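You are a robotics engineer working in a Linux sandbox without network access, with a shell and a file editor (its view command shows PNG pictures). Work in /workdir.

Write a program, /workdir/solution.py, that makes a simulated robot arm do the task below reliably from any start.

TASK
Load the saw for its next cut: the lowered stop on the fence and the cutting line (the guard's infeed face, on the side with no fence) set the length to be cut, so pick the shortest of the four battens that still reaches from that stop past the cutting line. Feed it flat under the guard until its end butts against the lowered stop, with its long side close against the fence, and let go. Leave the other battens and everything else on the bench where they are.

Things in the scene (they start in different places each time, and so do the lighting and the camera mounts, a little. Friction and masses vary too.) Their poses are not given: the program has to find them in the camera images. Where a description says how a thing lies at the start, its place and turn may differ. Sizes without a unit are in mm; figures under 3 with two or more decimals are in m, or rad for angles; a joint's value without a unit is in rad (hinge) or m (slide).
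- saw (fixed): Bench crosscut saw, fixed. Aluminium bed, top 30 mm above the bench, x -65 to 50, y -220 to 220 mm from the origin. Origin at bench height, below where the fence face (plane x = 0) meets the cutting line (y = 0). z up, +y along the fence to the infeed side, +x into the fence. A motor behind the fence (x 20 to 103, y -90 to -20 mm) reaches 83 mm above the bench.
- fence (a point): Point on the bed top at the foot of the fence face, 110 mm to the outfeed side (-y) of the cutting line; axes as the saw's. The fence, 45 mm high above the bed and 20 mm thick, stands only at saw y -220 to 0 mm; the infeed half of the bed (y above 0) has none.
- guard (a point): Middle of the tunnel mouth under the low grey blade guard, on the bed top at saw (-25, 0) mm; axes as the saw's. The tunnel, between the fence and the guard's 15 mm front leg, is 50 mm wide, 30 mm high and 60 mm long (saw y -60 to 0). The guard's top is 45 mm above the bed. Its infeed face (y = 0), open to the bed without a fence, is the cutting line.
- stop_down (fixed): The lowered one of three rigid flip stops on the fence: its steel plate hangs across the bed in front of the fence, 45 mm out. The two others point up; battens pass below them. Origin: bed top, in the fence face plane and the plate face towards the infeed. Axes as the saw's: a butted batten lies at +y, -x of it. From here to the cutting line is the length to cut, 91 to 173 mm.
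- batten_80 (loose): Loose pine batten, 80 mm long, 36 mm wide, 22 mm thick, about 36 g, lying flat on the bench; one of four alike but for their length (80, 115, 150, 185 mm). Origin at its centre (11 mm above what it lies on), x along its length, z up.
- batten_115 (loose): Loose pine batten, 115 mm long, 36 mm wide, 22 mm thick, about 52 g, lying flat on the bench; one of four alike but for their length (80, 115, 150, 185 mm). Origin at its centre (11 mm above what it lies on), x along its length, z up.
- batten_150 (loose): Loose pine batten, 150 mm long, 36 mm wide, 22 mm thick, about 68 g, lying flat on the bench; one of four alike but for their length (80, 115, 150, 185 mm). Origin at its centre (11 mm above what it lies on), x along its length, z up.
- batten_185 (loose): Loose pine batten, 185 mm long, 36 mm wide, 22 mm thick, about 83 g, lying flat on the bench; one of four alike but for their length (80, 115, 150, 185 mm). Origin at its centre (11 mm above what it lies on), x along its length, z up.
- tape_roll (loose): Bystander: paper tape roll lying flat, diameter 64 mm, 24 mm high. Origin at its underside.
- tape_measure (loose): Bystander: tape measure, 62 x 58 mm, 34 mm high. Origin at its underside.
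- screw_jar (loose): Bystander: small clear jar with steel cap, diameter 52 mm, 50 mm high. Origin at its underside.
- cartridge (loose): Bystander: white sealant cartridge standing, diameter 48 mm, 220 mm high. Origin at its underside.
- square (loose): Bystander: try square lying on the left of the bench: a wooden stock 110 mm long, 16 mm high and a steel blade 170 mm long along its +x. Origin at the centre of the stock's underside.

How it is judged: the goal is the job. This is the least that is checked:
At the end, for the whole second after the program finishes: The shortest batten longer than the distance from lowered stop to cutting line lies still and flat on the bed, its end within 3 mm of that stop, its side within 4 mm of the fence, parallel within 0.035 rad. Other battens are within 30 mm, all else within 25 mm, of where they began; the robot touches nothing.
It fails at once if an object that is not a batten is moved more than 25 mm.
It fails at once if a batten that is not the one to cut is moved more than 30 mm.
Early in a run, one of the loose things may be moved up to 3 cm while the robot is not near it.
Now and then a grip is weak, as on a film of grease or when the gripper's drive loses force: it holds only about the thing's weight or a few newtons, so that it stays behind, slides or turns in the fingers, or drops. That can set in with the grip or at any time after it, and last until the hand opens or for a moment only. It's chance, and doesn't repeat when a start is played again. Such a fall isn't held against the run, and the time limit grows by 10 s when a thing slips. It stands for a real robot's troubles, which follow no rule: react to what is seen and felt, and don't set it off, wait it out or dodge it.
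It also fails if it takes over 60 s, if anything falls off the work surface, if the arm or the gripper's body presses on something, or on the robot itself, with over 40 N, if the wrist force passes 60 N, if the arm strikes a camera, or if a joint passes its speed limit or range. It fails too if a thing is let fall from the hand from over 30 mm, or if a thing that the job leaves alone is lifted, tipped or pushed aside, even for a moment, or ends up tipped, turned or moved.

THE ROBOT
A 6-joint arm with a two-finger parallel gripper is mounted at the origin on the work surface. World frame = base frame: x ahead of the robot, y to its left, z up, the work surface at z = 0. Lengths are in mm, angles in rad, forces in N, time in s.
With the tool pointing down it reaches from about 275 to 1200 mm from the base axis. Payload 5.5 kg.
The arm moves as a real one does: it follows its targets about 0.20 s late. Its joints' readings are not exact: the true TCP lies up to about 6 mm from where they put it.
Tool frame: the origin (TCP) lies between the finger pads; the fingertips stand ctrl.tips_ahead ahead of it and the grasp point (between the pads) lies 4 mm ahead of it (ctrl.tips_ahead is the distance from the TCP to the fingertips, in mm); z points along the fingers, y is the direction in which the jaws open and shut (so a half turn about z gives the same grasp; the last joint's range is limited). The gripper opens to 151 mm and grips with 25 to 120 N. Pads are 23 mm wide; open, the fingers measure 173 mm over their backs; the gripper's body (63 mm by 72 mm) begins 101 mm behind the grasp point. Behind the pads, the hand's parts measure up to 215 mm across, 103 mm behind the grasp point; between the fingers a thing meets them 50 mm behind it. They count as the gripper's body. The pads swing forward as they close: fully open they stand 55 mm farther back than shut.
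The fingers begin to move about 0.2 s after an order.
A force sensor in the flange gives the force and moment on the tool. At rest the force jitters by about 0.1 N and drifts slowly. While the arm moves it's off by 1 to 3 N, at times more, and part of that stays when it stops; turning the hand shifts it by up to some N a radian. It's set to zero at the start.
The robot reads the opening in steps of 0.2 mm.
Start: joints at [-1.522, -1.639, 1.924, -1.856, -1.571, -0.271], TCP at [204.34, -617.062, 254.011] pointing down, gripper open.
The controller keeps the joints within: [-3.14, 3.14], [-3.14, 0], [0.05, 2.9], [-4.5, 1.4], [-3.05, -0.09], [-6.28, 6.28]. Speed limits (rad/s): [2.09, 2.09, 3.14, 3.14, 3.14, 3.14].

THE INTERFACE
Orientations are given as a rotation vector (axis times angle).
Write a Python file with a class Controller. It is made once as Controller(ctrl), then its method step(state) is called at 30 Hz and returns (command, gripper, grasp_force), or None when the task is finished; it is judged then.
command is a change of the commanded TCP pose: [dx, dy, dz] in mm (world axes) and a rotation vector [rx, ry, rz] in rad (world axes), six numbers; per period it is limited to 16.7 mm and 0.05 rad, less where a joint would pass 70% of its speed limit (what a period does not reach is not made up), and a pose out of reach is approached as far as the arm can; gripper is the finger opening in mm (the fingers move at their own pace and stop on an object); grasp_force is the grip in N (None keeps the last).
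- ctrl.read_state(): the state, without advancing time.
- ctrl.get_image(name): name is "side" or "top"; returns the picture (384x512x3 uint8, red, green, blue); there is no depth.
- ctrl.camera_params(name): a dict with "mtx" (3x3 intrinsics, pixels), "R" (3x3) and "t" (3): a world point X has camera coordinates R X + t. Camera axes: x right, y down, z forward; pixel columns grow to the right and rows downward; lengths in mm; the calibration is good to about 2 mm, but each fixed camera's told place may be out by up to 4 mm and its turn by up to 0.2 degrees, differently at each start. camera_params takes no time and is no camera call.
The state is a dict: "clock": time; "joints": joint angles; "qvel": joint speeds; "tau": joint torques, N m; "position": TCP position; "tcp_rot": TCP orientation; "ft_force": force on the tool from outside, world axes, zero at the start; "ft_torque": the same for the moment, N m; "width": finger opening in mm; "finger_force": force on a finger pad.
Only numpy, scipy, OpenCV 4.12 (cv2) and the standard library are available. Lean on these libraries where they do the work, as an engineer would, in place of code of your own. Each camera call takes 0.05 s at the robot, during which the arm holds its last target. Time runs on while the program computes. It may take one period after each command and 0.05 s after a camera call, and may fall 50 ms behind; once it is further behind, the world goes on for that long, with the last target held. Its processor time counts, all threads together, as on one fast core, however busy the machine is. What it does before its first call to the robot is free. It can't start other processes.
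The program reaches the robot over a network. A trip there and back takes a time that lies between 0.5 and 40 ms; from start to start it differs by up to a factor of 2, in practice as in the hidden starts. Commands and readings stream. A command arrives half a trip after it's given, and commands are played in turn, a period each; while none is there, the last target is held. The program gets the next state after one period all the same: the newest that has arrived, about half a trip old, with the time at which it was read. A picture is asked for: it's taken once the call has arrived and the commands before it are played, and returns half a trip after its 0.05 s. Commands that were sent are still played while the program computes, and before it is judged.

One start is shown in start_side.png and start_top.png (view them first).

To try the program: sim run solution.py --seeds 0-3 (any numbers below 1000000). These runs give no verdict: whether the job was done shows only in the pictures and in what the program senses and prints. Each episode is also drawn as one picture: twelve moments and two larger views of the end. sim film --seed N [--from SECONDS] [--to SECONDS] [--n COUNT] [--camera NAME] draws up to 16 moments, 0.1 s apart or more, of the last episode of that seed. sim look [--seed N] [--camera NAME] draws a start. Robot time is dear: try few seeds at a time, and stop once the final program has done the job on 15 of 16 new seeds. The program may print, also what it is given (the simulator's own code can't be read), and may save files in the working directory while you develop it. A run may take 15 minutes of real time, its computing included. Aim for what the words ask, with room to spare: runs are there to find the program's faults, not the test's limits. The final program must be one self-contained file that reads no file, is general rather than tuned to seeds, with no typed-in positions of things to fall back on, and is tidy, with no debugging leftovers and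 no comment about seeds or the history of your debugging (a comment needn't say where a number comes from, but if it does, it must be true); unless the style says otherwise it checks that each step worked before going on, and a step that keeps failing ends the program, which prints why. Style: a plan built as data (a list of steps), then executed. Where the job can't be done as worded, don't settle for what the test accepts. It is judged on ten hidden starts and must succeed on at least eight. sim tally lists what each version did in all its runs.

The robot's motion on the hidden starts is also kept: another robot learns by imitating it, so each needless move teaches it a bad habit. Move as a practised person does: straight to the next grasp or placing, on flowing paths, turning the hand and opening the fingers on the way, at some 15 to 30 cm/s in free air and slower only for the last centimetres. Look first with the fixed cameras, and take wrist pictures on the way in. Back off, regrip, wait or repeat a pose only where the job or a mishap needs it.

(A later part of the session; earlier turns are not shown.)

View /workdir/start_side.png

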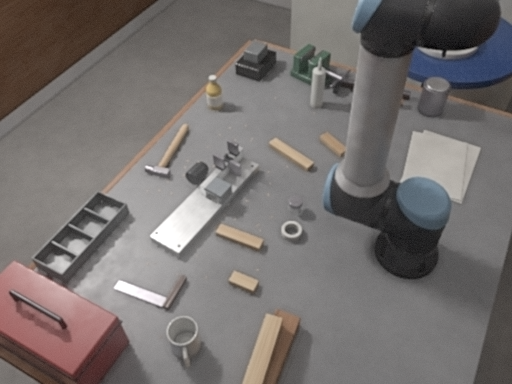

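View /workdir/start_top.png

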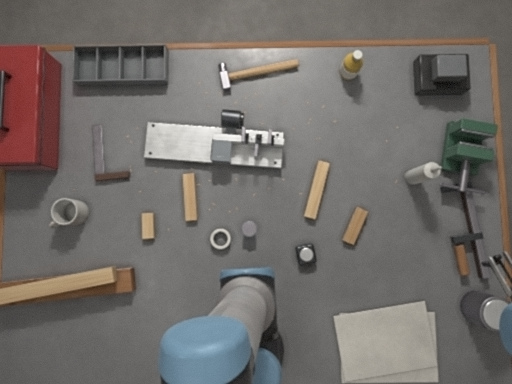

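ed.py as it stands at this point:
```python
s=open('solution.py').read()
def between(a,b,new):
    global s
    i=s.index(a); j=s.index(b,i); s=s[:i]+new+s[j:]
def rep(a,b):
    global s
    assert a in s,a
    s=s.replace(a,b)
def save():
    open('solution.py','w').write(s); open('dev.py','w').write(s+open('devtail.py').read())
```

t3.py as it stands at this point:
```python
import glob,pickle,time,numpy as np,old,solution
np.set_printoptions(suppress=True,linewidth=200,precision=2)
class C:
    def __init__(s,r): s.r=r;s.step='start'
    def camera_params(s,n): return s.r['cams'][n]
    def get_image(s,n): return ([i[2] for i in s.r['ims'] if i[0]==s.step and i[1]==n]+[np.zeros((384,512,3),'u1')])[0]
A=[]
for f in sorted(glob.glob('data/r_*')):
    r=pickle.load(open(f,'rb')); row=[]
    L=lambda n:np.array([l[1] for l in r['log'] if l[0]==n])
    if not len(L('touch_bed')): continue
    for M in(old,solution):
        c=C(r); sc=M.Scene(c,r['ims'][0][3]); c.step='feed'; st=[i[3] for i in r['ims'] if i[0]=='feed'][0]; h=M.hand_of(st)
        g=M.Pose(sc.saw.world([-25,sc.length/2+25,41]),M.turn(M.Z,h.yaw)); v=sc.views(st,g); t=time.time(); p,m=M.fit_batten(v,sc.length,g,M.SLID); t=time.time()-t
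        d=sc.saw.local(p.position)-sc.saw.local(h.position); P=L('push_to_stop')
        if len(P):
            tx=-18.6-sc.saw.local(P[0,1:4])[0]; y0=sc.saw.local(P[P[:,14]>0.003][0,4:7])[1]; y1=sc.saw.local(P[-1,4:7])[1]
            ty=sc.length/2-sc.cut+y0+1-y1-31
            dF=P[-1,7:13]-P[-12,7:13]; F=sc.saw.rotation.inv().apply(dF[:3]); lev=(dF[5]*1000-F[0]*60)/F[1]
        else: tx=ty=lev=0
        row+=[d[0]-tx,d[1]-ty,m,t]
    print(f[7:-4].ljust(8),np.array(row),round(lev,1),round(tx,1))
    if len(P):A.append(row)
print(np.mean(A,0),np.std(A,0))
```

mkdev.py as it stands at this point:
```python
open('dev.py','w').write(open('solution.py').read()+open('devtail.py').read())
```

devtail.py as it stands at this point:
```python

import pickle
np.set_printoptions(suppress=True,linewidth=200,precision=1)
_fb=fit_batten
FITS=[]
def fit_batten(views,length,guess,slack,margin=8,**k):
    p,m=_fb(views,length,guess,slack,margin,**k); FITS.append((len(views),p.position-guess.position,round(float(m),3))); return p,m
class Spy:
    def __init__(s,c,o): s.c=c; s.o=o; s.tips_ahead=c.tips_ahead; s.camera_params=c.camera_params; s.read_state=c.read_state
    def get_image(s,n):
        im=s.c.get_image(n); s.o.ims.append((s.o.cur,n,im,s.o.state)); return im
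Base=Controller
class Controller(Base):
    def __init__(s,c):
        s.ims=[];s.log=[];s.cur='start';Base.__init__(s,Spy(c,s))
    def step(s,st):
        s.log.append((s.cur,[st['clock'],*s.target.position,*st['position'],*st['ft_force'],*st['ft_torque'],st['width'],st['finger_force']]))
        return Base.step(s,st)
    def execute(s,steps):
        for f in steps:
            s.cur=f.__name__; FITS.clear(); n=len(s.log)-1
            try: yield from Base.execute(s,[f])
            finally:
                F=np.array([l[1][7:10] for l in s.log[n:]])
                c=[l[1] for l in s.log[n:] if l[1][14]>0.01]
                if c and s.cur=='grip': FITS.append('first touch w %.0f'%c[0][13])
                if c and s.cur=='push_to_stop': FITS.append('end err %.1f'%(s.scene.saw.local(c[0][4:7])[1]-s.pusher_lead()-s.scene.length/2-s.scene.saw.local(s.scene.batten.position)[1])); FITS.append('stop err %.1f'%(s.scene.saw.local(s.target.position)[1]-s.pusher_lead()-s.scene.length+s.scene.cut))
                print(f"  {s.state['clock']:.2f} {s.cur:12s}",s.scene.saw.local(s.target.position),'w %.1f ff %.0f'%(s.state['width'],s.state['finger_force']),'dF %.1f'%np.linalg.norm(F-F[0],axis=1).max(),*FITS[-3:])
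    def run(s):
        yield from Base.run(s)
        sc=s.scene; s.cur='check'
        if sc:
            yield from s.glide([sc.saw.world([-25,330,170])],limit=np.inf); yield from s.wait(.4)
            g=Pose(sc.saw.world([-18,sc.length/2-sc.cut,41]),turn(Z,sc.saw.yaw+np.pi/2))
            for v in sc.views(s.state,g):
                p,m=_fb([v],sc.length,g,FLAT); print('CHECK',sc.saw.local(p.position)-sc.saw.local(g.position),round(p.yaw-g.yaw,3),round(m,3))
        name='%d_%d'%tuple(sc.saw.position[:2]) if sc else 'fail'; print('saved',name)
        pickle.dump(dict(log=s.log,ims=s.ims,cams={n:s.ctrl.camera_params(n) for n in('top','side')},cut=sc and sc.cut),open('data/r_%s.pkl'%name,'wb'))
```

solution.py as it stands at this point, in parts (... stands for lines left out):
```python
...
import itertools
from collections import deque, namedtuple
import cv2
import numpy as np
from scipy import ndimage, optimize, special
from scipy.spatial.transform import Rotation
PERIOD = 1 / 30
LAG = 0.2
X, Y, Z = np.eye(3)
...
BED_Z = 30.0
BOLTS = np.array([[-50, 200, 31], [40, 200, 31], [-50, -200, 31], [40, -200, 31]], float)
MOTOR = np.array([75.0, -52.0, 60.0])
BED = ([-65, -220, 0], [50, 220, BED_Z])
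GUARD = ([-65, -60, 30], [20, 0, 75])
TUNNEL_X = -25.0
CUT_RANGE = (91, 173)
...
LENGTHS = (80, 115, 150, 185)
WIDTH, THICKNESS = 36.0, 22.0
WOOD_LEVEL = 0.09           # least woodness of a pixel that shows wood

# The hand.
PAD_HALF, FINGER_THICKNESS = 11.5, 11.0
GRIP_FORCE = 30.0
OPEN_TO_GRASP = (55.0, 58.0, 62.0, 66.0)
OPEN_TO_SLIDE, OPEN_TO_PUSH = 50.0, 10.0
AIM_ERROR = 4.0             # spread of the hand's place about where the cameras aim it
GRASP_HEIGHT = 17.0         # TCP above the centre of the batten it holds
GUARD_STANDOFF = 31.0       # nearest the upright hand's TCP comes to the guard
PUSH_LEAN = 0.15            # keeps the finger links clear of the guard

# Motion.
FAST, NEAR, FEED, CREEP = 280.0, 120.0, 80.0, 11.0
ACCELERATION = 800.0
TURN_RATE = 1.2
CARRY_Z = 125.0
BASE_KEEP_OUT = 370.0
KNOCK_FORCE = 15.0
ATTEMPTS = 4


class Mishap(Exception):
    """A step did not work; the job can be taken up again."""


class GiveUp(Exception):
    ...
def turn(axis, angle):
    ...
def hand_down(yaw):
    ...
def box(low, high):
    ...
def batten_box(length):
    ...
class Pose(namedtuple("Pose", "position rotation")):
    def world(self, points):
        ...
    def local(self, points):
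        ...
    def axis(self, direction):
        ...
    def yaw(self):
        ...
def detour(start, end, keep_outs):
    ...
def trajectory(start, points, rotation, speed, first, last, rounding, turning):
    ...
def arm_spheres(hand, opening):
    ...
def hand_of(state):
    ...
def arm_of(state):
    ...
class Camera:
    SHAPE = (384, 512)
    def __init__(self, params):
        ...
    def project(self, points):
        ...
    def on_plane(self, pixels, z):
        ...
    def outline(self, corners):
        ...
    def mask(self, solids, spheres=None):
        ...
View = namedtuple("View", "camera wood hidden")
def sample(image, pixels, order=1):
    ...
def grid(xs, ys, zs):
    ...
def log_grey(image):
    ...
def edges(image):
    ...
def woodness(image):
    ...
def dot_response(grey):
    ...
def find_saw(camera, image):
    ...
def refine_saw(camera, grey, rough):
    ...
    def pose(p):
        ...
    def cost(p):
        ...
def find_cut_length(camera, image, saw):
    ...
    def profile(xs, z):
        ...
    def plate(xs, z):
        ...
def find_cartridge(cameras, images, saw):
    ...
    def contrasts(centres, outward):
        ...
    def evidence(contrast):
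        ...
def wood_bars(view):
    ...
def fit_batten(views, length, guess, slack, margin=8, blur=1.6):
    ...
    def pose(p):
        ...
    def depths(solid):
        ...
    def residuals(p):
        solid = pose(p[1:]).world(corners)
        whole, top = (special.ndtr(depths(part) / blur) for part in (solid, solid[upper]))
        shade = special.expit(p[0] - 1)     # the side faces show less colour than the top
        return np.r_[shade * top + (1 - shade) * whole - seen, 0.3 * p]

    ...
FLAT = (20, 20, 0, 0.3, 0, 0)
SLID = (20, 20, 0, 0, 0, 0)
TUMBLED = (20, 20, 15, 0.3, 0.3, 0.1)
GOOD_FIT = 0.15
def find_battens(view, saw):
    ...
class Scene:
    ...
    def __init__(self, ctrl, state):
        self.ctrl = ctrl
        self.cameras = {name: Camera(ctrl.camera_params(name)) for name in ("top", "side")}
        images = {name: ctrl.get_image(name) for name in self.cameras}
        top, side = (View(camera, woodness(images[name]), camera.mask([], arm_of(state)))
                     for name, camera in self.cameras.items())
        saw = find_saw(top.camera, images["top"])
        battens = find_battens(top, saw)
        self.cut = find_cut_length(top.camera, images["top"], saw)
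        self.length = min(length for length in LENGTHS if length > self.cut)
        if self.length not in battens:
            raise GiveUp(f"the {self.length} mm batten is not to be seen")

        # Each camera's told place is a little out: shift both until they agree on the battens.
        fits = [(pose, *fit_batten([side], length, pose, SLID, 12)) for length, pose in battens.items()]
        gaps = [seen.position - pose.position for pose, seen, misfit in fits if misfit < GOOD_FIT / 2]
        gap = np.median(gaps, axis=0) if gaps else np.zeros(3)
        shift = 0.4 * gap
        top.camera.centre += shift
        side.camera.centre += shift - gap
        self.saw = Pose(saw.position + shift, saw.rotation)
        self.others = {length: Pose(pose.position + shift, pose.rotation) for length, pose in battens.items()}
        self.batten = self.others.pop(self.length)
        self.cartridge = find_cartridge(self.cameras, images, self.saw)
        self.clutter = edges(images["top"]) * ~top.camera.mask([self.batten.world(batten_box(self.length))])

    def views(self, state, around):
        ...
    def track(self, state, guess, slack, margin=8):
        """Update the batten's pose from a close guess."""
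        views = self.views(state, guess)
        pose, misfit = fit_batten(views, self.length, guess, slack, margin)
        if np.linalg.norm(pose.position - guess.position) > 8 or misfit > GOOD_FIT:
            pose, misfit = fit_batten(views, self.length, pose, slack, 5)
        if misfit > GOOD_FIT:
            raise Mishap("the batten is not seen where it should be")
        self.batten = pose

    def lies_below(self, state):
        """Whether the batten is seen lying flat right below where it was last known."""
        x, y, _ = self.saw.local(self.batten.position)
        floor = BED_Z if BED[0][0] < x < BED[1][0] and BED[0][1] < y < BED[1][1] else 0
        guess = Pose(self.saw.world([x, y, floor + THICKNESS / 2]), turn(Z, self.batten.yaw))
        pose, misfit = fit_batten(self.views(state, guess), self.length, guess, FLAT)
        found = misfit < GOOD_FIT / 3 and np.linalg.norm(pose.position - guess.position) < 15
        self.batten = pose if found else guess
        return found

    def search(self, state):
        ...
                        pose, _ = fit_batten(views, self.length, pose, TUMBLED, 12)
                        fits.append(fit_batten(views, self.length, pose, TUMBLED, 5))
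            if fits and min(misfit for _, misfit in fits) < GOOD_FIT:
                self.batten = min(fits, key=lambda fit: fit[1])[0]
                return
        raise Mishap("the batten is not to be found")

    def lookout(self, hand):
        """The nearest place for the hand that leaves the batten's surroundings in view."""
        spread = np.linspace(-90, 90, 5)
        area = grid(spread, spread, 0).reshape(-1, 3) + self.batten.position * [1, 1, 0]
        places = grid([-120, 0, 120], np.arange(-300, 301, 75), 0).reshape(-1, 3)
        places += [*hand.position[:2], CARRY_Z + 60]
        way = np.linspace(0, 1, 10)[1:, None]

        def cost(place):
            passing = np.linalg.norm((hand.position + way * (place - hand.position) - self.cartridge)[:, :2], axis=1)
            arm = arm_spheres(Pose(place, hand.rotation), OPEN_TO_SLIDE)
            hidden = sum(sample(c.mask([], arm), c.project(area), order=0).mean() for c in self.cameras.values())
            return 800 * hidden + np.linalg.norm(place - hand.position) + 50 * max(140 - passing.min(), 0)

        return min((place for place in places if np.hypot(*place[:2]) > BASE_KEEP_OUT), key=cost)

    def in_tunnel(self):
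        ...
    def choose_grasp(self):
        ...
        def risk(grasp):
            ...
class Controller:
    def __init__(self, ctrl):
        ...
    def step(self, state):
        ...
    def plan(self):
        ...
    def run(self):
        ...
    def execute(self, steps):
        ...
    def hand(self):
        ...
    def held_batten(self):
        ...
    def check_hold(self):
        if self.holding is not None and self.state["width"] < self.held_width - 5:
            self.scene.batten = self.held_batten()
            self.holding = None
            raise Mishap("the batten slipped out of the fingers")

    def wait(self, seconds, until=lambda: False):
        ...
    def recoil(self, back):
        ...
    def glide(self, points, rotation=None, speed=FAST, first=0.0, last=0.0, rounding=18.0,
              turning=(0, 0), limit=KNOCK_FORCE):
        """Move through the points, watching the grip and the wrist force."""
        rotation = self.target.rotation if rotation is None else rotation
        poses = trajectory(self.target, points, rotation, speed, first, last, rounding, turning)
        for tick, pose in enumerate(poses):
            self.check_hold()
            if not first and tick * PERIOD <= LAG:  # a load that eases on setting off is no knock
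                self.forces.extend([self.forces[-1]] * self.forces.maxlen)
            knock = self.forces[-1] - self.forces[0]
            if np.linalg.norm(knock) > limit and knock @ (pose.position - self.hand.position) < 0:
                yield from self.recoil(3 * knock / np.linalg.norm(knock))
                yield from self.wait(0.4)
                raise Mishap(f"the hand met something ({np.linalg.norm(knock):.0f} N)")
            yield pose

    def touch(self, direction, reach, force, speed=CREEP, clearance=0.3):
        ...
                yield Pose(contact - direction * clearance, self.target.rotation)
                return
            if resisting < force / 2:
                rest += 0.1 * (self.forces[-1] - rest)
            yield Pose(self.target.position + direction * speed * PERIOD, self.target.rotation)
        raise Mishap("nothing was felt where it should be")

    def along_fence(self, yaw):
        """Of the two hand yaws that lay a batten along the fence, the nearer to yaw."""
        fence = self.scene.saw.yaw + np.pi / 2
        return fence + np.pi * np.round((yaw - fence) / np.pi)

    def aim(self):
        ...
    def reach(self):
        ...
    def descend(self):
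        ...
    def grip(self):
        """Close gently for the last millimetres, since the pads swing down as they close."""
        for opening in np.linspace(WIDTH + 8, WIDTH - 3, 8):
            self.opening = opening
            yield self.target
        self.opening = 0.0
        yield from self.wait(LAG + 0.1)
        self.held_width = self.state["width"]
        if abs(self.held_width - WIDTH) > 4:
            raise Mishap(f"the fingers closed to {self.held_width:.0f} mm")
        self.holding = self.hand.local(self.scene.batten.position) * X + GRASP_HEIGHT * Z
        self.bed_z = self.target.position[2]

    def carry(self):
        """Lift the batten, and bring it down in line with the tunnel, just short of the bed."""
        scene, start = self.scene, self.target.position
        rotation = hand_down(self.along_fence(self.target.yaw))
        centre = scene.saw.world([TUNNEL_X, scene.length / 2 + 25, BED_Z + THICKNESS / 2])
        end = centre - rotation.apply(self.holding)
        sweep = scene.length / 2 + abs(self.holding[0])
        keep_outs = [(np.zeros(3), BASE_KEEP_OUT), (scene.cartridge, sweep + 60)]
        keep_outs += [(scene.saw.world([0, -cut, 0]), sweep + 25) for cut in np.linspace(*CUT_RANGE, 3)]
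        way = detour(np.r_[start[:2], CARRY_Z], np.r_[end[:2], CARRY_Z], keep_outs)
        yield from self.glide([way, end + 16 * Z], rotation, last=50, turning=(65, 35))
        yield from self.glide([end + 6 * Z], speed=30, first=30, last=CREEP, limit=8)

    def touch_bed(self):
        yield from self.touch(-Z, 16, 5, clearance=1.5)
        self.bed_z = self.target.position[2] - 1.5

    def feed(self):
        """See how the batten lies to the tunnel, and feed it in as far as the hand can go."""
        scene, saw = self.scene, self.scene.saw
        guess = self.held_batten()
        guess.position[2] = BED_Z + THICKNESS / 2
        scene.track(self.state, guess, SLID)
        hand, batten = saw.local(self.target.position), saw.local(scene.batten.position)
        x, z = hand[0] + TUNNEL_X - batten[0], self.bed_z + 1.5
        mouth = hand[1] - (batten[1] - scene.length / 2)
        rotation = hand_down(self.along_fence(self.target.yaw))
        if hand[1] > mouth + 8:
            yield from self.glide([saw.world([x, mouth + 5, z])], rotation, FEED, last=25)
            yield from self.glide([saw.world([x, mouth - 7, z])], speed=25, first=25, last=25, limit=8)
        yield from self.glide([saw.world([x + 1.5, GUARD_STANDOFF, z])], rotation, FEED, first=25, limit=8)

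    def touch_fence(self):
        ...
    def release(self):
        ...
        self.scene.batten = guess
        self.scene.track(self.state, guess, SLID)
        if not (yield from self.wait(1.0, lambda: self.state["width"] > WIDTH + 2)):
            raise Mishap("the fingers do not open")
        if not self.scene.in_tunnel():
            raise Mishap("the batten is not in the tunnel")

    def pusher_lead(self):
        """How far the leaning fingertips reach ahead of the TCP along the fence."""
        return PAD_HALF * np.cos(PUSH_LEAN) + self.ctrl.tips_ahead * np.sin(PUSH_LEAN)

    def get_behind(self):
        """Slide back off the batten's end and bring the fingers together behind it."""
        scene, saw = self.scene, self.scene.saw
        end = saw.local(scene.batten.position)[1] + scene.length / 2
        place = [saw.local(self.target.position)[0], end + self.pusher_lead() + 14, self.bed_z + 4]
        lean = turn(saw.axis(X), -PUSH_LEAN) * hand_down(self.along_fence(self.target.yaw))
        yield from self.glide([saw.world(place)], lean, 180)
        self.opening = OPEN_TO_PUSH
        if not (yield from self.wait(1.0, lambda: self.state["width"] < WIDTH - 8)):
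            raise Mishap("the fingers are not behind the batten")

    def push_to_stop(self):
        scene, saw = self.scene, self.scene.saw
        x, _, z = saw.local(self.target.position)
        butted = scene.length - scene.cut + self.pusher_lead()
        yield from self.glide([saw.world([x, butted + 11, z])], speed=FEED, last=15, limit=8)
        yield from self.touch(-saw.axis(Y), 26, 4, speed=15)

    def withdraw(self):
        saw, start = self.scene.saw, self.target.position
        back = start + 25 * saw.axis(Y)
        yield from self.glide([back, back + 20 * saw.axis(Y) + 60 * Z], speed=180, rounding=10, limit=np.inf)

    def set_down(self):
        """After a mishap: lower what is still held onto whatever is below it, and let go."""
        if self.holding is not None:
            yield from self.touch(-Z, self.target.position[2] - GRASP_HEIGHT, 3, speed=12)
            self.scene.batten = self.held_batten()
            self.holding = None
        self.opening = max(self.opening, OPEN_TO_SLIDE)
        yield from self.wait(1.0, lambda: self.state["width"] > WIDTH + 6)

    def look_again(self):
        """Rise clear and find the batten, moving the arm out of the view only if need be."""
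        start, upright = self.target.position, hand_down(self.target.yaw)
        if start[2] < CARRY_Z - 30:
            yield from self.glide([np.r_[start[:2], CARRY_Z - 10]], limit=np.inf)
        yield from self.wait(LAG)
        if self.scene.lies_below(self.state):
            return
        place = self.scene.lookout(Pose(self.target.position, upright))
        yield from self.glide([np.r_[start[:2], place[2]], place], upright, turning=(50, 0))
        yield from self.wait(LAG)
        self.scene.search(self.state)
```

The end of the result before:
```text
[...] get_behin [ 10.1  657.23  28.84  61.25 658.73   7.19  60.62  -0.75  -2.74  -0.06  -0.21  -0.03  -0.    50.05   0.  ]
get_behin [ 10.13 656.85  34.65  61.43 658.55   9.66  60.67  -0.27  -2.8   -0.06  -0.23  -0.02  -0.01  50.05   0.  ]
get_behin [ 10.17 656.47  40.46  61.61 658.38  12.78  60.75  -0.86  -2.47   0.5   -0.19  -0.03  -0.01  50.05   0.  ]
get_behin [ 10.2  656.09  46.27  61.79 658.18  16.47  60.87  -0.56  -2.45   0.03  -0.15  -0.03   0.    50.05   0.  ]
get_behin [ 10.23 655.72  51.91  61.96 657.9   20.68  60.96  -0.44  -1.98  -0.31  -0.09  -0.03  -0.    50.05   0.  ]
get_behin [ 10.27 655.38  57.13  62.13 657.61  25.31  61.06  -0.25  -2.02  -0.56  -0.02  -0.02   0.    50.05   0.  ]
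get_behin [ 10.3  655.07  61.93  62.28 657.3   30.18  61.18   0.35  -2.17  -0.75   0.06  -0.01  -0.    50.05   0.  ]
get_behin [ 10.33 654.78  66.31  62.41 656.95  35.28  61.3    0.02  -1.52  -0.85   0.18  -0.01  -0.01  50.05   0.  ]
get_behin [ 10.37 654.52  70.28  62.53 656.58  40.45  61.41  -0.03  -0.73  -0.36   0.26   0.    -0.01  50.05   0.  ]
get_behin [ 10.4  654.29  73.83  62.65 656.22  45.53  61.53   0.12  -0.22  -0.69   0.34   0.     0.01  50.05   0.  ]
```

```bash
cd /workdir; python3 - <<'E'
from ed import *
rep("shade = special.expit(p[0] - 1)     #","shade = 0.4 * special.expit(p[0] - 1)   #")
rep("AIM_ERROR = 4.0 ","HAND_OFFSET = 3.5 * X       # mean of where the joints put the hand, less where the cameras see it\nAIM_ERROR = 3.5 ")
rep("shift = 0.4 * gap","shift = 0.4 * gap + HAND_OFFSET")
rep('''        if misfit > GOOD_FIT:
            raise Mishap("the batten is not seen''','''        if misfit > 2 * GOOD_FIT:
            raise Mishap("the batten is not seen''')
rep('ATTEMPTS = 4','ATTEMPTS = 5')
rep('CARRY_Z + 60','CARRY_Z + 75')
rep("of the guard\n\n# Motion","of the guard\nPUSH_STEER = 0.02           # keeps the batten's nose on the fence\nPUSH_DRIFT = 1.2            # keeps its tail from levering about the fence's corner\n\n# Motion")
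between('    def lies_below','    def lookout','''    def laid_flat(self, pose):
        """The pose of a batten that lies flat on the bed or the bench, below the given one."""
        x, y, _ = self.saw.local(pose.position)
        floor = BED_Z if BED[0][0] < x < BED[1][0] and BED[0][1] < y < BED[1][1] else 0
        return Pose(self.saw.world([x, y, floor + THICKNESS / 2]), turn(Z, pose.yaw))

    def lies_below(self, state):
        """Whether the batten is seen lying flat right below where it was last known."""
        guess = self.laid_flat(self.batten)
        pose, misfit = fit_batten(self.views(state, guess), self.length, guess, FLAT)
        found = misfit < GOOD_FIT / 3 and np.linalg.norm(pose.position - guess.position) < 15
        self.batten = pose if found else guess
        return found

    def search(self, state):
        """Find the batten near where it was last known, however it has come to lie."""
        views = self.views(state, self.batten)
        fits = [fit_batten(views, self.length, self.batten, FLAT)] if self.in_tunnel() else []
        bars = [bar for view in views for bar, _ in wood_bars(view)]
        bars.sort(key=lambda bar: np.linalg.norm(bar.position - self.batten.position))
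        for bar, roll in itertools.product(bars[:3], (0, np.pi / 2)):
            pose = Pose(bar.position + 12 * Z, bar.rotation * turn(X, roll))
            pose, _ = fit_batten(views, self.length, pose, TUMBLED, 12)
            pose, misfit = fit_batten(views, self.length, pose, TUMBLED, 5)
            if np.linalg.norm(pose.position - self.batten.position) < 250:
                fits += [(pose, 1.5 * misfit), fit_batten(views, self.length, self.laid_flat(pose), FLAT, 5)]
        pose, misfit = min(fits, key=lambda fit: fit[1], default=(None, np.inf))
        if misfit > GOOD_FIT:
            raise Mishap("the batten is not to be found")
        if abs(pose.axis(Y)[2]) > 0.85:
            raise GiveUp("the batten has fallen on its edge and will not pass under the guard")
        self.batten = pose

''')
between('            knock = self.forces','    def along_fence','''            ahead = pose.position - self.hand.position
            ahead /= max(np.linalg.norm(ahead), 1e-6)
            knock = self.forces[-1] - self.forces[0]
            if np.linalg.norm(knock) > limit and knock @ ahead < -limit / 2:
                yield from self.recoil(-3 * ahead)
                yield from self.wait(2 * LAG)
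                raise Mishap(f"the hand met something ({np.linalg.norm(knock):.0f} N)")
            yield pose

    def touch(self, direction, reach, force, speed=CREEP, clearance=0.3):
        """Creep along a direction until a force resists, and stop just clear; False if none does."""
        rest = np.median(self.forces, axis=0)
        for _ in range(round(reach / (speed * PERIOD) + LAG / PERIOD)):
            self.check_hold()
            resisting = (rest - self.forces[-1]) @ direction
            if resisting > force:
                contact = self.hand.position
                yield from self.recoil(-direction * (clearance + 0.15 * speed))
                yield Pose(contact - direction * clearance, self.target.rotation)
                return True
            if resisting < force / 2:
                rest += 0.1 * (self.forces[-1] - rest)
            yield Pose(self.target.position + direction * speed * PERIOD, self.target.rotation)
        yield from self.recoil(np.zeros(3))
        return False

    def let_go(self):
        if self.holding is not None:
            self.scene.batten, self.holding = self.held_batten(), None
        self.opening = max(self.opening, OPEN_TO_SLIDE)
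        if not (yield from self.wait(1.5, lambda: self.state["width"] > WIDTH + 2)):
            raise Mishap("the fingers do not open")

''')
rep("self.bed_z = self.target.position[2]\n","self.bed_z = self.hand.position[2]\n")
between("        way = detour(np.r_[start[:2], CARRY_Z]","    def pusher_lead",'''        nearly_there = np.linalg.norm(end - start) < 25 and (rotation.inv() * self.target.rotation).magnitude() < 0.2
        height = end[2] + 20 if nearly_there else CARRY_Z
        way = detour(np.r_[start[:2], height], np.r_[end[:2], height], keep_outs)
        yield from self.glide([way, end + 16 * Z], rotation, last=50, turning=(65, 35))
        yield from self.glide([end + 6 * Z], speed=30, first=30, last=CREEP, limit=8)
        self.bed_z = end[2]

    def touch_bed(self):
        """Feel for the bed. At an unexpected height, the batten has shifted in the fingers: reseat it."""
        felt = yield from self.touch(-Z, 9, 5, clearance=FEED_LIFT)
        height = self.target.position[2] - FEED_LIFT
        if felt and height < self.bed_z + 2.8:
            self.bed_z = height
            return
        print(f"{self.state['clock']:.1f} s: the batten has shifted in the fingers; gripping it afresh")
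        yield from self.let_go()
        yield from self.glide([np.r_[self.target.position[:2], self.bed_z]], speed=40)
        yield from self.grip()

    def feed(self):
        """See how the batten lies to the tunnel, and feed it in as far as the hand can go."""
        scene, saw = self.scene, self.scene.saw
        scene.track(self.state, scene.laid_flat(self.held_batten()), SLID)
        hand, batten = saw.local(self.target.position), saw.local(scene.batten.position)
        x, z = hand[0] + TUNNEL_X - batten[0], self.bed_z + FEED_LIFT
        mouth = hand[1] - (batten[1] - scene.length / 2)
        rotation = hand_down(self.along_fence(self.target.yaw))
        entry = 25 if hand[1] > mouth - 6 else 0
        if entry:
            yield from self.glide([saw.world([x, mouth + 5, z])], rotation, FEED, last=entry)
            yield from self.glide([saw.world([x, mouth - 7, z])], speed=entry, first=entry, last=entry, limit=8)
        yield from self.glide([saw.world([x + 2, GUARD_STANDOFF, z])], rotation, FEED, first=entry, limit=8)

    def touch_fence(self):
        if not (yield from self.touch(self.scene.saw.axis(X), 12, 3, clearance=0.6)):
            raise Mishap("the fence was not felt")

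    def release(self):
        """Let go, and see how far in the batten has come."""
        yield from self.let_go()
        scene = self.scene
        along = scene.saw.local(scene.batten.position)[1]
        place = scene.saw.world([-WIDTH / 2, along, BED_Z + THICKNESS / 2])
        scene.track(self.state, Pose(place, scene.batten.rotation), SLID)
        if not scene.in_tunnel():
            raise Mishap("the batten is not in the tunnel")

''')
rep("CARRY_Z = 125.0\n","CARRY_Z = 125.0\nFEED_LIFT = 1.5             # the held batten's height over the bed\n")
between("        yield from self.glide([saw.world([x, butted","    def withdraw",'''        seated = saw.world([-WIDTH / 2, scene.length / 2 - scene.cut, BED_Z + THICKNESS / 2])
        scene.batten = Pose(seated, scene.batten.rotation)
        yield from self.glide([saw.world([x - PUSH_DRIFT, butted + 12, z])], speed=FEED, last=15, limit=8)
        if not (yield from self.touch(-saw.axis(Y), 23, 4, speed=15)):
            raise Mishap("the stop was not felt")

''')
rep("hand_down(self.along_fence(self.target.yaw))\n        yield from self.glide([saw.world(place)]","hand_down(self.along_fence(self.target.yaw) + PUSH_STEER)\n        yield from self.glide([saw.world(place)]")
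between("            self.scene.batten = self.held_batten()\n            self.holding = None\n        self.opening = max","    def look_again","        yield from self.let_go()\n\n")
rep("self.target.position[2] - GRASP_HEIGHT, 3, speed=12)","self.target.position[2] - rest, 3, speed=12)")
rep("            yield from self.touch(-Z, self.target","            rest = self.scene.laid_flat(self.held_batten()).position[2] + GRASP_HEIGHT\n            yield from self.touch(-Z, self.target")
t=open('devtail.py').read()
t=t.replace("                print(f\"  {","""                if s.cur=='push_to_stop':
                    d=np.array(s.log[-1][1][7:13])-s.log[-12][1][7:13]; G=s.scene.saw.rotation.inv().apply(d[:3]); FITS.append('lever %.0f'%((d[5]*1000-G[0]*60)/G[1]))
                print(f\"  {""")
open('devtail.py','w').write(t)
save()
E
python3 t3.py | tail -12; for k in 8-9 13-14; do sim run dev.py --seeds $k | grep -vE 'withdraw|get_behind|printed|drawn'; done
```

```text
624_32   [-3.17  0.2   0.03  0.01 -3.25  0.36  0.03  0.01] -2.8 0.2
645_-22  [-0.77 -5.14  0.04  0.01 -0.9  -4.59  0.03  0.02] -3.7 0.7
650_-49  [ -3.95 -14.93   0.22   0.01  -2.98 -10.86   0.14   0.02] 0 0
663_51   [ 1.17 -2.08  0.05  0.01 -0.29 -0.06  0.03  0.01] -11.3 0.1
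673_124  [ 2.02 -2.4   0.11  0.01 -0.94  0.64  0.06  0.01] -5.1 -2.5
676_171  [-2.67 -2.4   0.05  0.01 -0.73 -0.59  0.02  0.01] 0 0
678_-27  [-0.9   3.01  0.04  0.01 -1.79  5.24  0.04  0.01] -22.2 2.2
701_-5   [-2.05 -1.49  0.05  0.01 -2.64 -0.65  0.04  0.01] -2.3 -2.8
709_65   [-1.68  0.43  0.03  0.01 -2.14  1.    0.02  0.01] 0.9 0.1
710_14   [-0.5  -1.88  0.03  0.01 -1.53 -0.7   0.03  0.01] -2.1 1.2
710_50   [ 1.29 -3.05  0.02  0.01  0.94 -2.63  0.01  0.01] -4.9 -2.3
[-0.31 -1.58  0.04  0.01 -0.98 -0.58  0.03  0.01] [1.35 2.17 0.02 0.   1.09 2.52 0.01 0.  ]
seed 8: ran (18.22 s, 0.42 s of it while the program computed)
  peaks (forces smoothed over 0.04 s; joint_speed as a share of its limit): {'wrist_N': 13.39, 'joint_speed': 0.32}
    cut length 131 mm: loading the 150 mm batten
      4.04 reach        [-159.7  -30.9   93. ] w 66.1 ff 0 dF 2.8
      4.92 descend      [-159.8  -31.6   28. ] w 66.1 ff 0 dF 2.2 (2, array([-0.1, -0.8,  0. ]), 0.014)
      5.48 grip         [-159.8  -31.6   28. ] w 34.6 ff 31 dF 20.2 first touch w 35
      7.55 carry        [-25.   99.9  64. ] w 34.6 ff 30 dF 12.3
      8.28 touch_bed    [-24.9 100.   60.5] w 34.6 ff 32 dF 15.4
      9.82 feed         [-22.4  31.   60.5] w 34.6 ff 30 dF 16.5 (1, array([-1.1,  0. ,  0. ]), 0.022)
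      10.52 touch_fence  [-18.6  31.1  60.3] w 34.6 ff 31 dF 7.4
      10.78 release      [-18.6  31.1  60.3] w 41.0 ff 0 dF 7.8 (1, array([-2.4, -0.7,  0. ]), 0.017)
      14.12 push_to_stop [-19.8  39.2  62.9] w 10.0 ff 6 dF 12.1 end err 90.4 stop err 5.5 lever -7
    the saw is loaded
    CHECK [0.4 0.2 0. ] 0.021 0.044
    CHECK [ 2.9 -7.4  0. ] -0.022 0.088
    saved 680_172
seed 9: ran (18.63 s, 0.33 s of it while the program computed)
  peaks (forces smoothed over 0.04 s; joint_speed as a share of its limit): {'wrist_N': 13.45, 'joint_speed': 0.27}
    cut length 93 mm: loading the 115 mm batten
      2.83 reach        [-261.5 -135.8   93. ] w 66.1 ff 0 dF 2.2
      3.73 descend      [-272.4 -113.    28. ] w 55.0 ff 0 dF 2.2 (1, array([-12.2,  21.6,   0. ]), 0.015) (1, array([-0.1,  0.4,  0. ]), 0.016)
      4.29 grip         [-272.4 -113.    28. ] w 34.6 ff 31 dF 21.5 first touch w 43
      6.83 carry        [-25.   82.1  64. ] w 34.8 ff 29 dF 14.0
    7.9 s: the batten has shifted in the fingers; gripping it afresh
      8.89 touch_bed    [-24.8  82.   58. ] w 34.6 ff 31 dF 13.3
      10.19 feed         [-23.5  31.   59.8] w 34.6 ff 31 dF 3.6 (1, array([ 0.4, -2.4,  0. ]), 0.038)
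      10.72 touch_fence  [-21.3  31.2  59.7] w 34.6 ff 31 dF 6.7
      10.99 release      [-21.3  31.2  59.7] w 41.0 ff 0 dF 6.9 (1, array([-3.2, -1.1,  0. ]), 0.043)
      14.56 push_to_stop [-22.5  33.8  62.2] w 10.0 ff 8 dF 16.5 end err 55.9 stop err -2.8 lever -8
    the saw is loaded
    CHECK [0.1 1.3 0. ] 0.002 0.032
    saved 681_-26
2 run
seed 13: ran (18.29 s, 0.23 s of it while the program computed)
  peaks (forces smoothed over 0.04 s; joint_speed as a share of its limit): {'wrist_N': 13.34, 'joint_speed': 0.37}
    cut length 92 mm: loading the 115 mm batten
      4.06 reach        [-296.4  162.8   93. ] w 66.1 ff 0 dF 2.8
      4.92 descend      [-295.8  161.8   28. ] w 66.1 ff 0 dF 2.3 (2, array([ 0.5, -1.1,  0. ]), 0.013)
      5.49 grip         [-295.8  161.8   28. ] w 34.6 ff 31 dF 16.4 first touch w 38
      7.92 carry        [-25.   82.2  64. ] w 34.6 ff 30 dF 11.3
      8.66 touch_bed    [-25.   82.2  60.5] w 34.6 ff 32 dF 16.0
      9.95 feed         [-23.7  31.   60.5] w 34.6 ff 30 dF 16.5 (1, array([0.1, 0.3, 0. ]), 0.027)
      10.75 touch_fence  [-18.9  31.1  60.3] w 34.6 ff 31 dF 7.4
      11.02 release      [-18.9  31.1  60.3] w 41.0 ff 0 dF 8.2 (1, array([-1.4, -0. ,  0. ]), 0.024)
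      14.25 push_to_stop [-20.1  39.1  63. ] w 10.0 ff 6 dF 10.8 end err 64.8 stop err 1.4 lever -12
    the saw is loaded
    CHECK [-0.6  0.8  0. ] 0.008 0.053
    saved 666_51
seed 14: ran (17.67 s, 0.38 s of it while the program computed)
  peaks (forces smoothed over 0.04 s; joint_speed as a share of its limit): {'wrist_N': 13.32, 'joint_speed': 0.52}
    cut length 131 mm: loading the 150 mm batten
      3.01 reach        [-237.7  -70.6   93. ] w 66.1 ff 0 dF 1.8
      3.81 descend      [-236.9  -71.4   28. ] w 66.1 ff 0 dF 2.1 (1, array([ 0.9, -0.8,  0. ]), 0.014)
      4.38 grip         [-236.9  -71.4   28. ] w 34.6 ff 31 dF 11.6 first touch w 35
      6.81 carry        [-25.   99.5  64. ] w 34.6 ff 30 dF 12.7
      7.54 touch_bed    [-24.9  99.5  60.4] w 34.6 ff 32 dF 15.7
      9.07 feed         [-21.   31.   60.4] w 34.6 ff 30 dF 14.3 (1, array([ -1.9, -10.3,   0. ]), 0.134) (1, array([ 0.2, -0.4,  0. ]), 0.143)
      9.68 touch_fence  [-18.1  31.1  60.3] w 34.6 ff 30 dF 5.3
      9.94 release      [-18.1  31.1  60.3] w 42.2 ff 0 dF 4.5 (1, array([-2.3, -8.6,  0. ]), 0.085) (1, array([ 0.2, -0.3,  0. ]), 0.089)
      13.54 push_to_stop [-19.2  33.3  62.9] w 10.0 ff 7 dF 15.7 end err 86.4 stop err -0.4 lever -6
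    the saw is loaded
    CHECK [-0.1 -1.4  0. ] -0.001 0.027
    CHECK [  7.5 -23.    0. ] -0.079 0.04
    saved 653_-49
2 run
```

```bash
cd /workdir; python3 - <<'E'
from ed import *
rep("self.pusher_lead() + 14","self.pusher_lead() + 18"); save()
for name,body in dict(a='''
    def check_hold(s):
        if s.cur=='push_to_stop' and s.scene.saw.local(s.hand.position)[1]<70 and 'p' not in s.done: s.done.add('p'); raise Mishap('injected')
        if s.cur=='touch_fence' and 'f' not in s.done: s.done.add('f'); raise Mishap('injected')
        Dev.check_hold(s)
''',b='''
    def check_hold(s):
        p=s.scene.saw.local(s.hand.position)
        if s.cur=='carry' and p[0]>-100 and p[2]>100 and 'p' not in s.done: s.done.add('p'); s.opening=45; s.t=s.state['clock']
        if s.cur=='carry' and s.opening==45 and s.state['clock']>s.t+.2: s.opening=0
        Dev.check_hold(s)
''').items():
    open(f'inj_{name}.py','w').write(open('dev.py').read()+'\nDev=Controller\nclass Controller(Dev):\n    done=set()'+body)
E
sim run inj_a.py --seeds 4 | grep -vE 'printed'; sim run inj_b.py --seeds 10-11 | grep -vE 'printed'
```

```text
seed 4: ran (33.66 s, 0.76 s of it while the program computed)
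  peaks (forces smoothed over 0.04 s; joint_speed as a share of its limit): {'wrist_N': 12.87, 'joint_speed': 0.31}
    cut length 98 mm: loading the 115 mm batten
      2.27 reach        [-270.5 -361.8   93. ] w 66.1 ff 0 dF 2.4
      3.07 descend      [-269.5 -360.5   28. ] w 66.1 ff 0 dF 1.5 (1, array([1.2, 1.2, 0. ]), 0.021)
      3.63 grip         [-269.5 -360.5   28. ] w 34.6 ff 31 dF 23.0 first touch w 35
      6.83 carry        [-25.  82.  64.] w 34.6 ff 30 dF 13.7
      7.57 touch_bed    [-24.9  82.   60.6] w 34.6 ff 32 dF 15.6
      8.89 feed         [-18.6  31.   60.6] w 34.6 ff 30 dF 16.4 (1, array([-6.1, -5.5,  0. ]), 0.041) (1, array([ 0.4, -1. ,  0. ]), 0.036)
      8.89 touch_fence  [-18.6  31.   60.6] w 34.6 ff 30 dF 0.0
    8.9 s: step touch_fence failed: injected
      9.53 set_down     [-18.6  31.6  59.5] w 41.0 ff 0 dF 11.5
      10.39 look_again   [-18.6  31.6 115. ] w 50.1 ff 0 dF 1.8 (1, array([-7.5, -4.9,  0. ]), 0.032)
      10.39 reach        [-18.6  31.6 115. ] w 50.1 ff 0 dF 0.0
      11.22 descend      [-24.9  31.   58. ] w 66.1 ff 0 dF 1.6 (1, array([0. , 0.6, 0. ]), 0.037)
      11.79 grip         [-24.9  31.   58. ] w 34.8 ff 31 dF 17.5 first touch w 49
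      12.12 feed         [-17.2  31.   60. ] w 34.8 ff 30 dF 8.3 (1, array([-6.,  1.,  0.]), 0.035)
      12.56 touch_fence  [-16.3  31.   59.9] w 34.8 ff 30 dF 7.0
      12.82 release      [-16.3  31.   59.9] w 41.0 ff 0 dF 7.3 (1, array([-4.4,  0.2,  0. ]), 0.037)
      14.09 get_behind   [-16.3 116.8  62.5] w 27.7 ff 0 dF 2.5
      14.96 push_to_stop [-17.4  51.7  62.5] w 10.0 ff 0 dF 1.3 end err 67.7 stop err 20.0 lever 15
    15.0 s: step push_to_stop failed: injected
      15.39 set_down     [-17.4  51.7  62.5] w 43.0 ff 0 dF 1.4
      18.12 look_again   [-40.8 275.5 200. ] w 50.1 ff 0 dF 2.8 (1, array([-0. ,  0.4,  1.6]), 0.017) (1, array([ -5.4, -34.5, -89.2]), 0.092) (1, array([ -3.9, -27.1, -57.2]), 0.058)
      19.82 reach        [-19.6  31.  123. ] w 66.1 ff 0 dF 2.7
      20.62 descend      [-22.1  30.7  58. ] w 66.1 ff 0 dF 1.9 (1, array([-8.4,  3.2,  0. ]), 0.051) (1, array([-0., -1.,  0.]), 0.045)
      21.19 grip         [-22.1  30.7  58. ] w 36.6 ff 29 dF 9.7 first touch w 38
      21.19 feed         [-22.1  30.7  58. ] w 36.6 ff 29 dF 0.0 (0, array([0., 0., 0.]), inf) (0, array([0., 0., 0.]), inf)
    21.2 s: step feed failed: the batten is not seen where it should be
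      21.49 set_down     [-21.6  30.7  58.9] w 38.0 ff 7 dF 9.5
      24.23 look_again   [ 113.3 -106.   200. ] w 50.1 ff 0 dF 2.2 (2, array([  5.1,  -2.3, -10.7]), 0.11) (2, array([  2.9,  -0.2, -30.9]), 0.098) (2, array([ 0.2, -1.2,  1.4]), 0.104)
      25.89 reach        [-24.5  30.9 123. ] w 66.1 ff 0 dF 3.0
      26.69 descend      [-26.5  30.9  58. ] w 66.1 ff 0 dF 2.0 (1, array([-8.6,  3. ,  0. ]), 0.056) (1, array([-0. , -0.8,  0. ]), 0.05)
      27.26 grip         [-26.5  30.9  58. ] w 36.6 ff 29 dF 9.2 first touch w 38
      27.26 feed         [-26.5  30.9  58. ] w 36.6 ff 29 dF 0.0 (0, array([0., 0., 0.]), inf) (0, array([0., 0., 0.]), inf)
    27.3 s: step feed failed: the batten is not seen where it should be
      27.62 set_down     [-26.1  30.8  58.9] w 38.0 ff 7 dF 9.4
      28.49 look_again   [-26.1  30.8 115. ] w 50.1 ff 0 dF 1.7 (1, array([-2.4, -0.2,  0. ]), 0.046)
      28.49 reach        [-26.1  30.8 115. ] w 50.1 ff 0 dF 0.0
      29.29 descend      [-30.3  31.   58. ] w 66.1 ff 0 dF 1.5 (1, array([-0.4,  0.5,  0. ]), 0.049)
      29.86 grip         [-30.3  31.   58. ] w 36.6 ff 29 dF 8.9 first touch w 38
      29.86 feed         [-30.3  31.   58. ] w 36.6 ff 29 dF 0.0 (0, array([0., 0., 0.]), inf) (0, array([0., 0., 0.]), inf)
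    29.9 s: step feed failed: the batten is not seen where it should be
    giving up: 5 attempts have failed
    CHECK [-7.3 18.9  0. ] 0.149 0.038
    saved 704_-5
seed 4 drawn, picture: /workdir/pics/film_44_4.png
1 run
seed 10: ran (24.39 s, 0.6 s of it while the program computed)
  peaks (forces smoothed over 0.04 s; joint_speed as a share of its limit): {'wrist_N': 17.75, 'joint_speed': 0.31}
    cut length 127 mm: loading the 150 mm batten
      2.73 reach        [-181.8 -123.    93. ] w 55.0 ff 0 dF 2.3
      3.61 descend      [-179.8 -122.6   28. ] w 58.1 ff 0 dF 2.0 (2, array([2. , 0.2, 0. ]), 0.015)
      4.17 grip         [-179.8 -122.6   28. ] w 34.6 ff 31 dF 21.8 first touch w 37
      6.08 carry        [-25.   99.6  80.9] w 29.3 ff 0 dF 11.5
    6.1 s: step carry failed: the batten slipped out of the fingers
      6.58 set_down     [-25.   99.6  80.9] w 42.4 ff 0 dF 2.1
      9.18 look_again   [-131.5  -60.3  200. ] w 50.1 ff 0 dF 3.0 (2, array([-0.1, -0.3, -0.6]), 0.228) (2, array([4. , 8. , 4.2]), 0.43) (2, array([ 3.8, -0.2, -0.7]), 0.431)
      10.80 reach        [-43.   86.5 123. ] w 58.1 ff 0 dF 2.1
      11.61 descend      [-43.  88.  58.] w 66.1 ff 0 dF 1.3 (1, array([0.2, 1.5, 0. ]), 0.015)
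      12.18 grip         [-43.  88.  58.] w 34.6 ff 31 dF 18.7 first touch w 36
      12.97 carry        [-25.   99.9  64. ] w 34.6 ff 30 dF 9.3
      13.78 touch_bed    [-24.9  99.9  59.9] w 34.6 ff 33 dF 21.5
      15.32 feed         [-21.8  31.   59.9] w 34.6 ff 30 dF 23.1 (1, array([-1.8,  1.5,  0. ]), 0.035)
      16.16 touch_fence  [-16.4  31.   59.9] w 34.6 ff 31 dF 7.6
      16.43 release      [-16.4  31.   59.9] w 39.7 ff 0 dF 7.7 (1, array([-1.2,  1.1,  0. ]), 0.031)
      17.87 get_behind   [-16.4 139.8  62.4] w 23.7 ff 0 dF 2.1
      20.27 push_to_stop [-17.6  37.4  62.4] w 10.0 ff 8 dF 16.6 end err 78.2 stop err -0.3 lever -7
      21.10 withdraw     [-17.6  82.4 122.4] w 10.0 ff 0 dF 18.1
    the saw is loaded
    CHECK [-0.7 -1.   0. ] 0.006 0.019
    CHECK [ 1.6 -5.1  0. ] 0.035 0.116
    saved 587_-94
seed 11: ran (27.28 s, 0.64 s of it while the program computed)
  peaks (forces smoothed over 0.04 s; joint_speed as a share of its limit): {'wrist_N': 23.86, 'joint_speed': 0.37}
    cut length 168 mm: loading the 185 mm batten
      4.67 reach        [-179.8  228.2   93. ] w 66.1 ff 0 dF 2.7
      5.54 descend      [-178.8  228.2   28. ] w 66.1 ff 0 dF 2.3 (2, array([ 1. , -0.2,  0. ]), 0.02)
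      6.11 grip         [-178.8  228.2   28. ] w 34.6 ff 31 dF 13.2 first touch w 35
      7.91 carry        [-25.  117.4  74. ] w 28.0 ff 0 dF 10.6
    7.9 s: step carry failed: the batten slipped out of the fingers
      8.38 set_down     [-25.  117.4  74. ] w 38.4 ff 1 dF 24.4
      11.11 look_again   [-50.1 341.  200. ] w 50.1 ff 0 dF 3.8 (2, array([ 1.7, -5.3, -3.3]), 0.118) (2, array([  7.5, -11.7, -21.5]), 0.116) (2, array([ 0.9, -1.3, -1.9]), 0.117)
      12.82 reach        [-12.3 126.4 123. ] w 58.1 ff 0 dF 3.1
      13.62 descend      [-13.1 126.1  58. ] w 58.1 ff 0 dF 2.0 (1, array([-0.8, -0.1,  0. ]), 0.015)
      14.18 grip         [-13.1 126.1  58. ] w 34.6 ff 31 dF 16.2 first touch w 41
      14.95 carry        [-25.  117.6  64. ] w 34.0 ff 36 dF 9.3
    15.3 s: the batten has shifted in the fingers; gripping it afresh
      16.38 touch_bed    [-24.7 117.7  58. ] w 34.6 ff 31 dF 20.5
      18.15 feed         [-21.5  31.   59.9] w 34.6 ff 31 dF 6.5 (1, array([-1.9, -0.9,  0. ]), 0.015)
      18.88 touch_fence  [-17.2  31.1  59.8] w 34.6 ff 31 dF 5.4
      19.15 release      [-17.2  31.1  59.8] w 41.0 ff 0 dF 5.4 (1, array([-1.7, -0.6,  0. ]), 0.017)
      20.61 get_behind   [-17.2 155.4  62.4] w 27.7 ff 0 dF 2.5
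      23.14 push_to_stop [-18.4  33.4  62.3] w 10.0 ff 7 dF 14.4 end err 106.6 stop err 1.7 lever -5
      23.98 withdraw     [-18.4  78.4 122.3] w 10.0 ff 0 dF 15.1
    the saw is loaded
    CHECK [-1.1 -1.2  0. ] 0.02 0.029
    CHECK [  4.5 -11.5   0. ] -0.06 0.095
    saved 582_109
seed 10 drawn, picture: /workdir/pics/film_46_10.png
seed 11 drawn, picture: /workdir/pics/film_46_11.png
2 run
```

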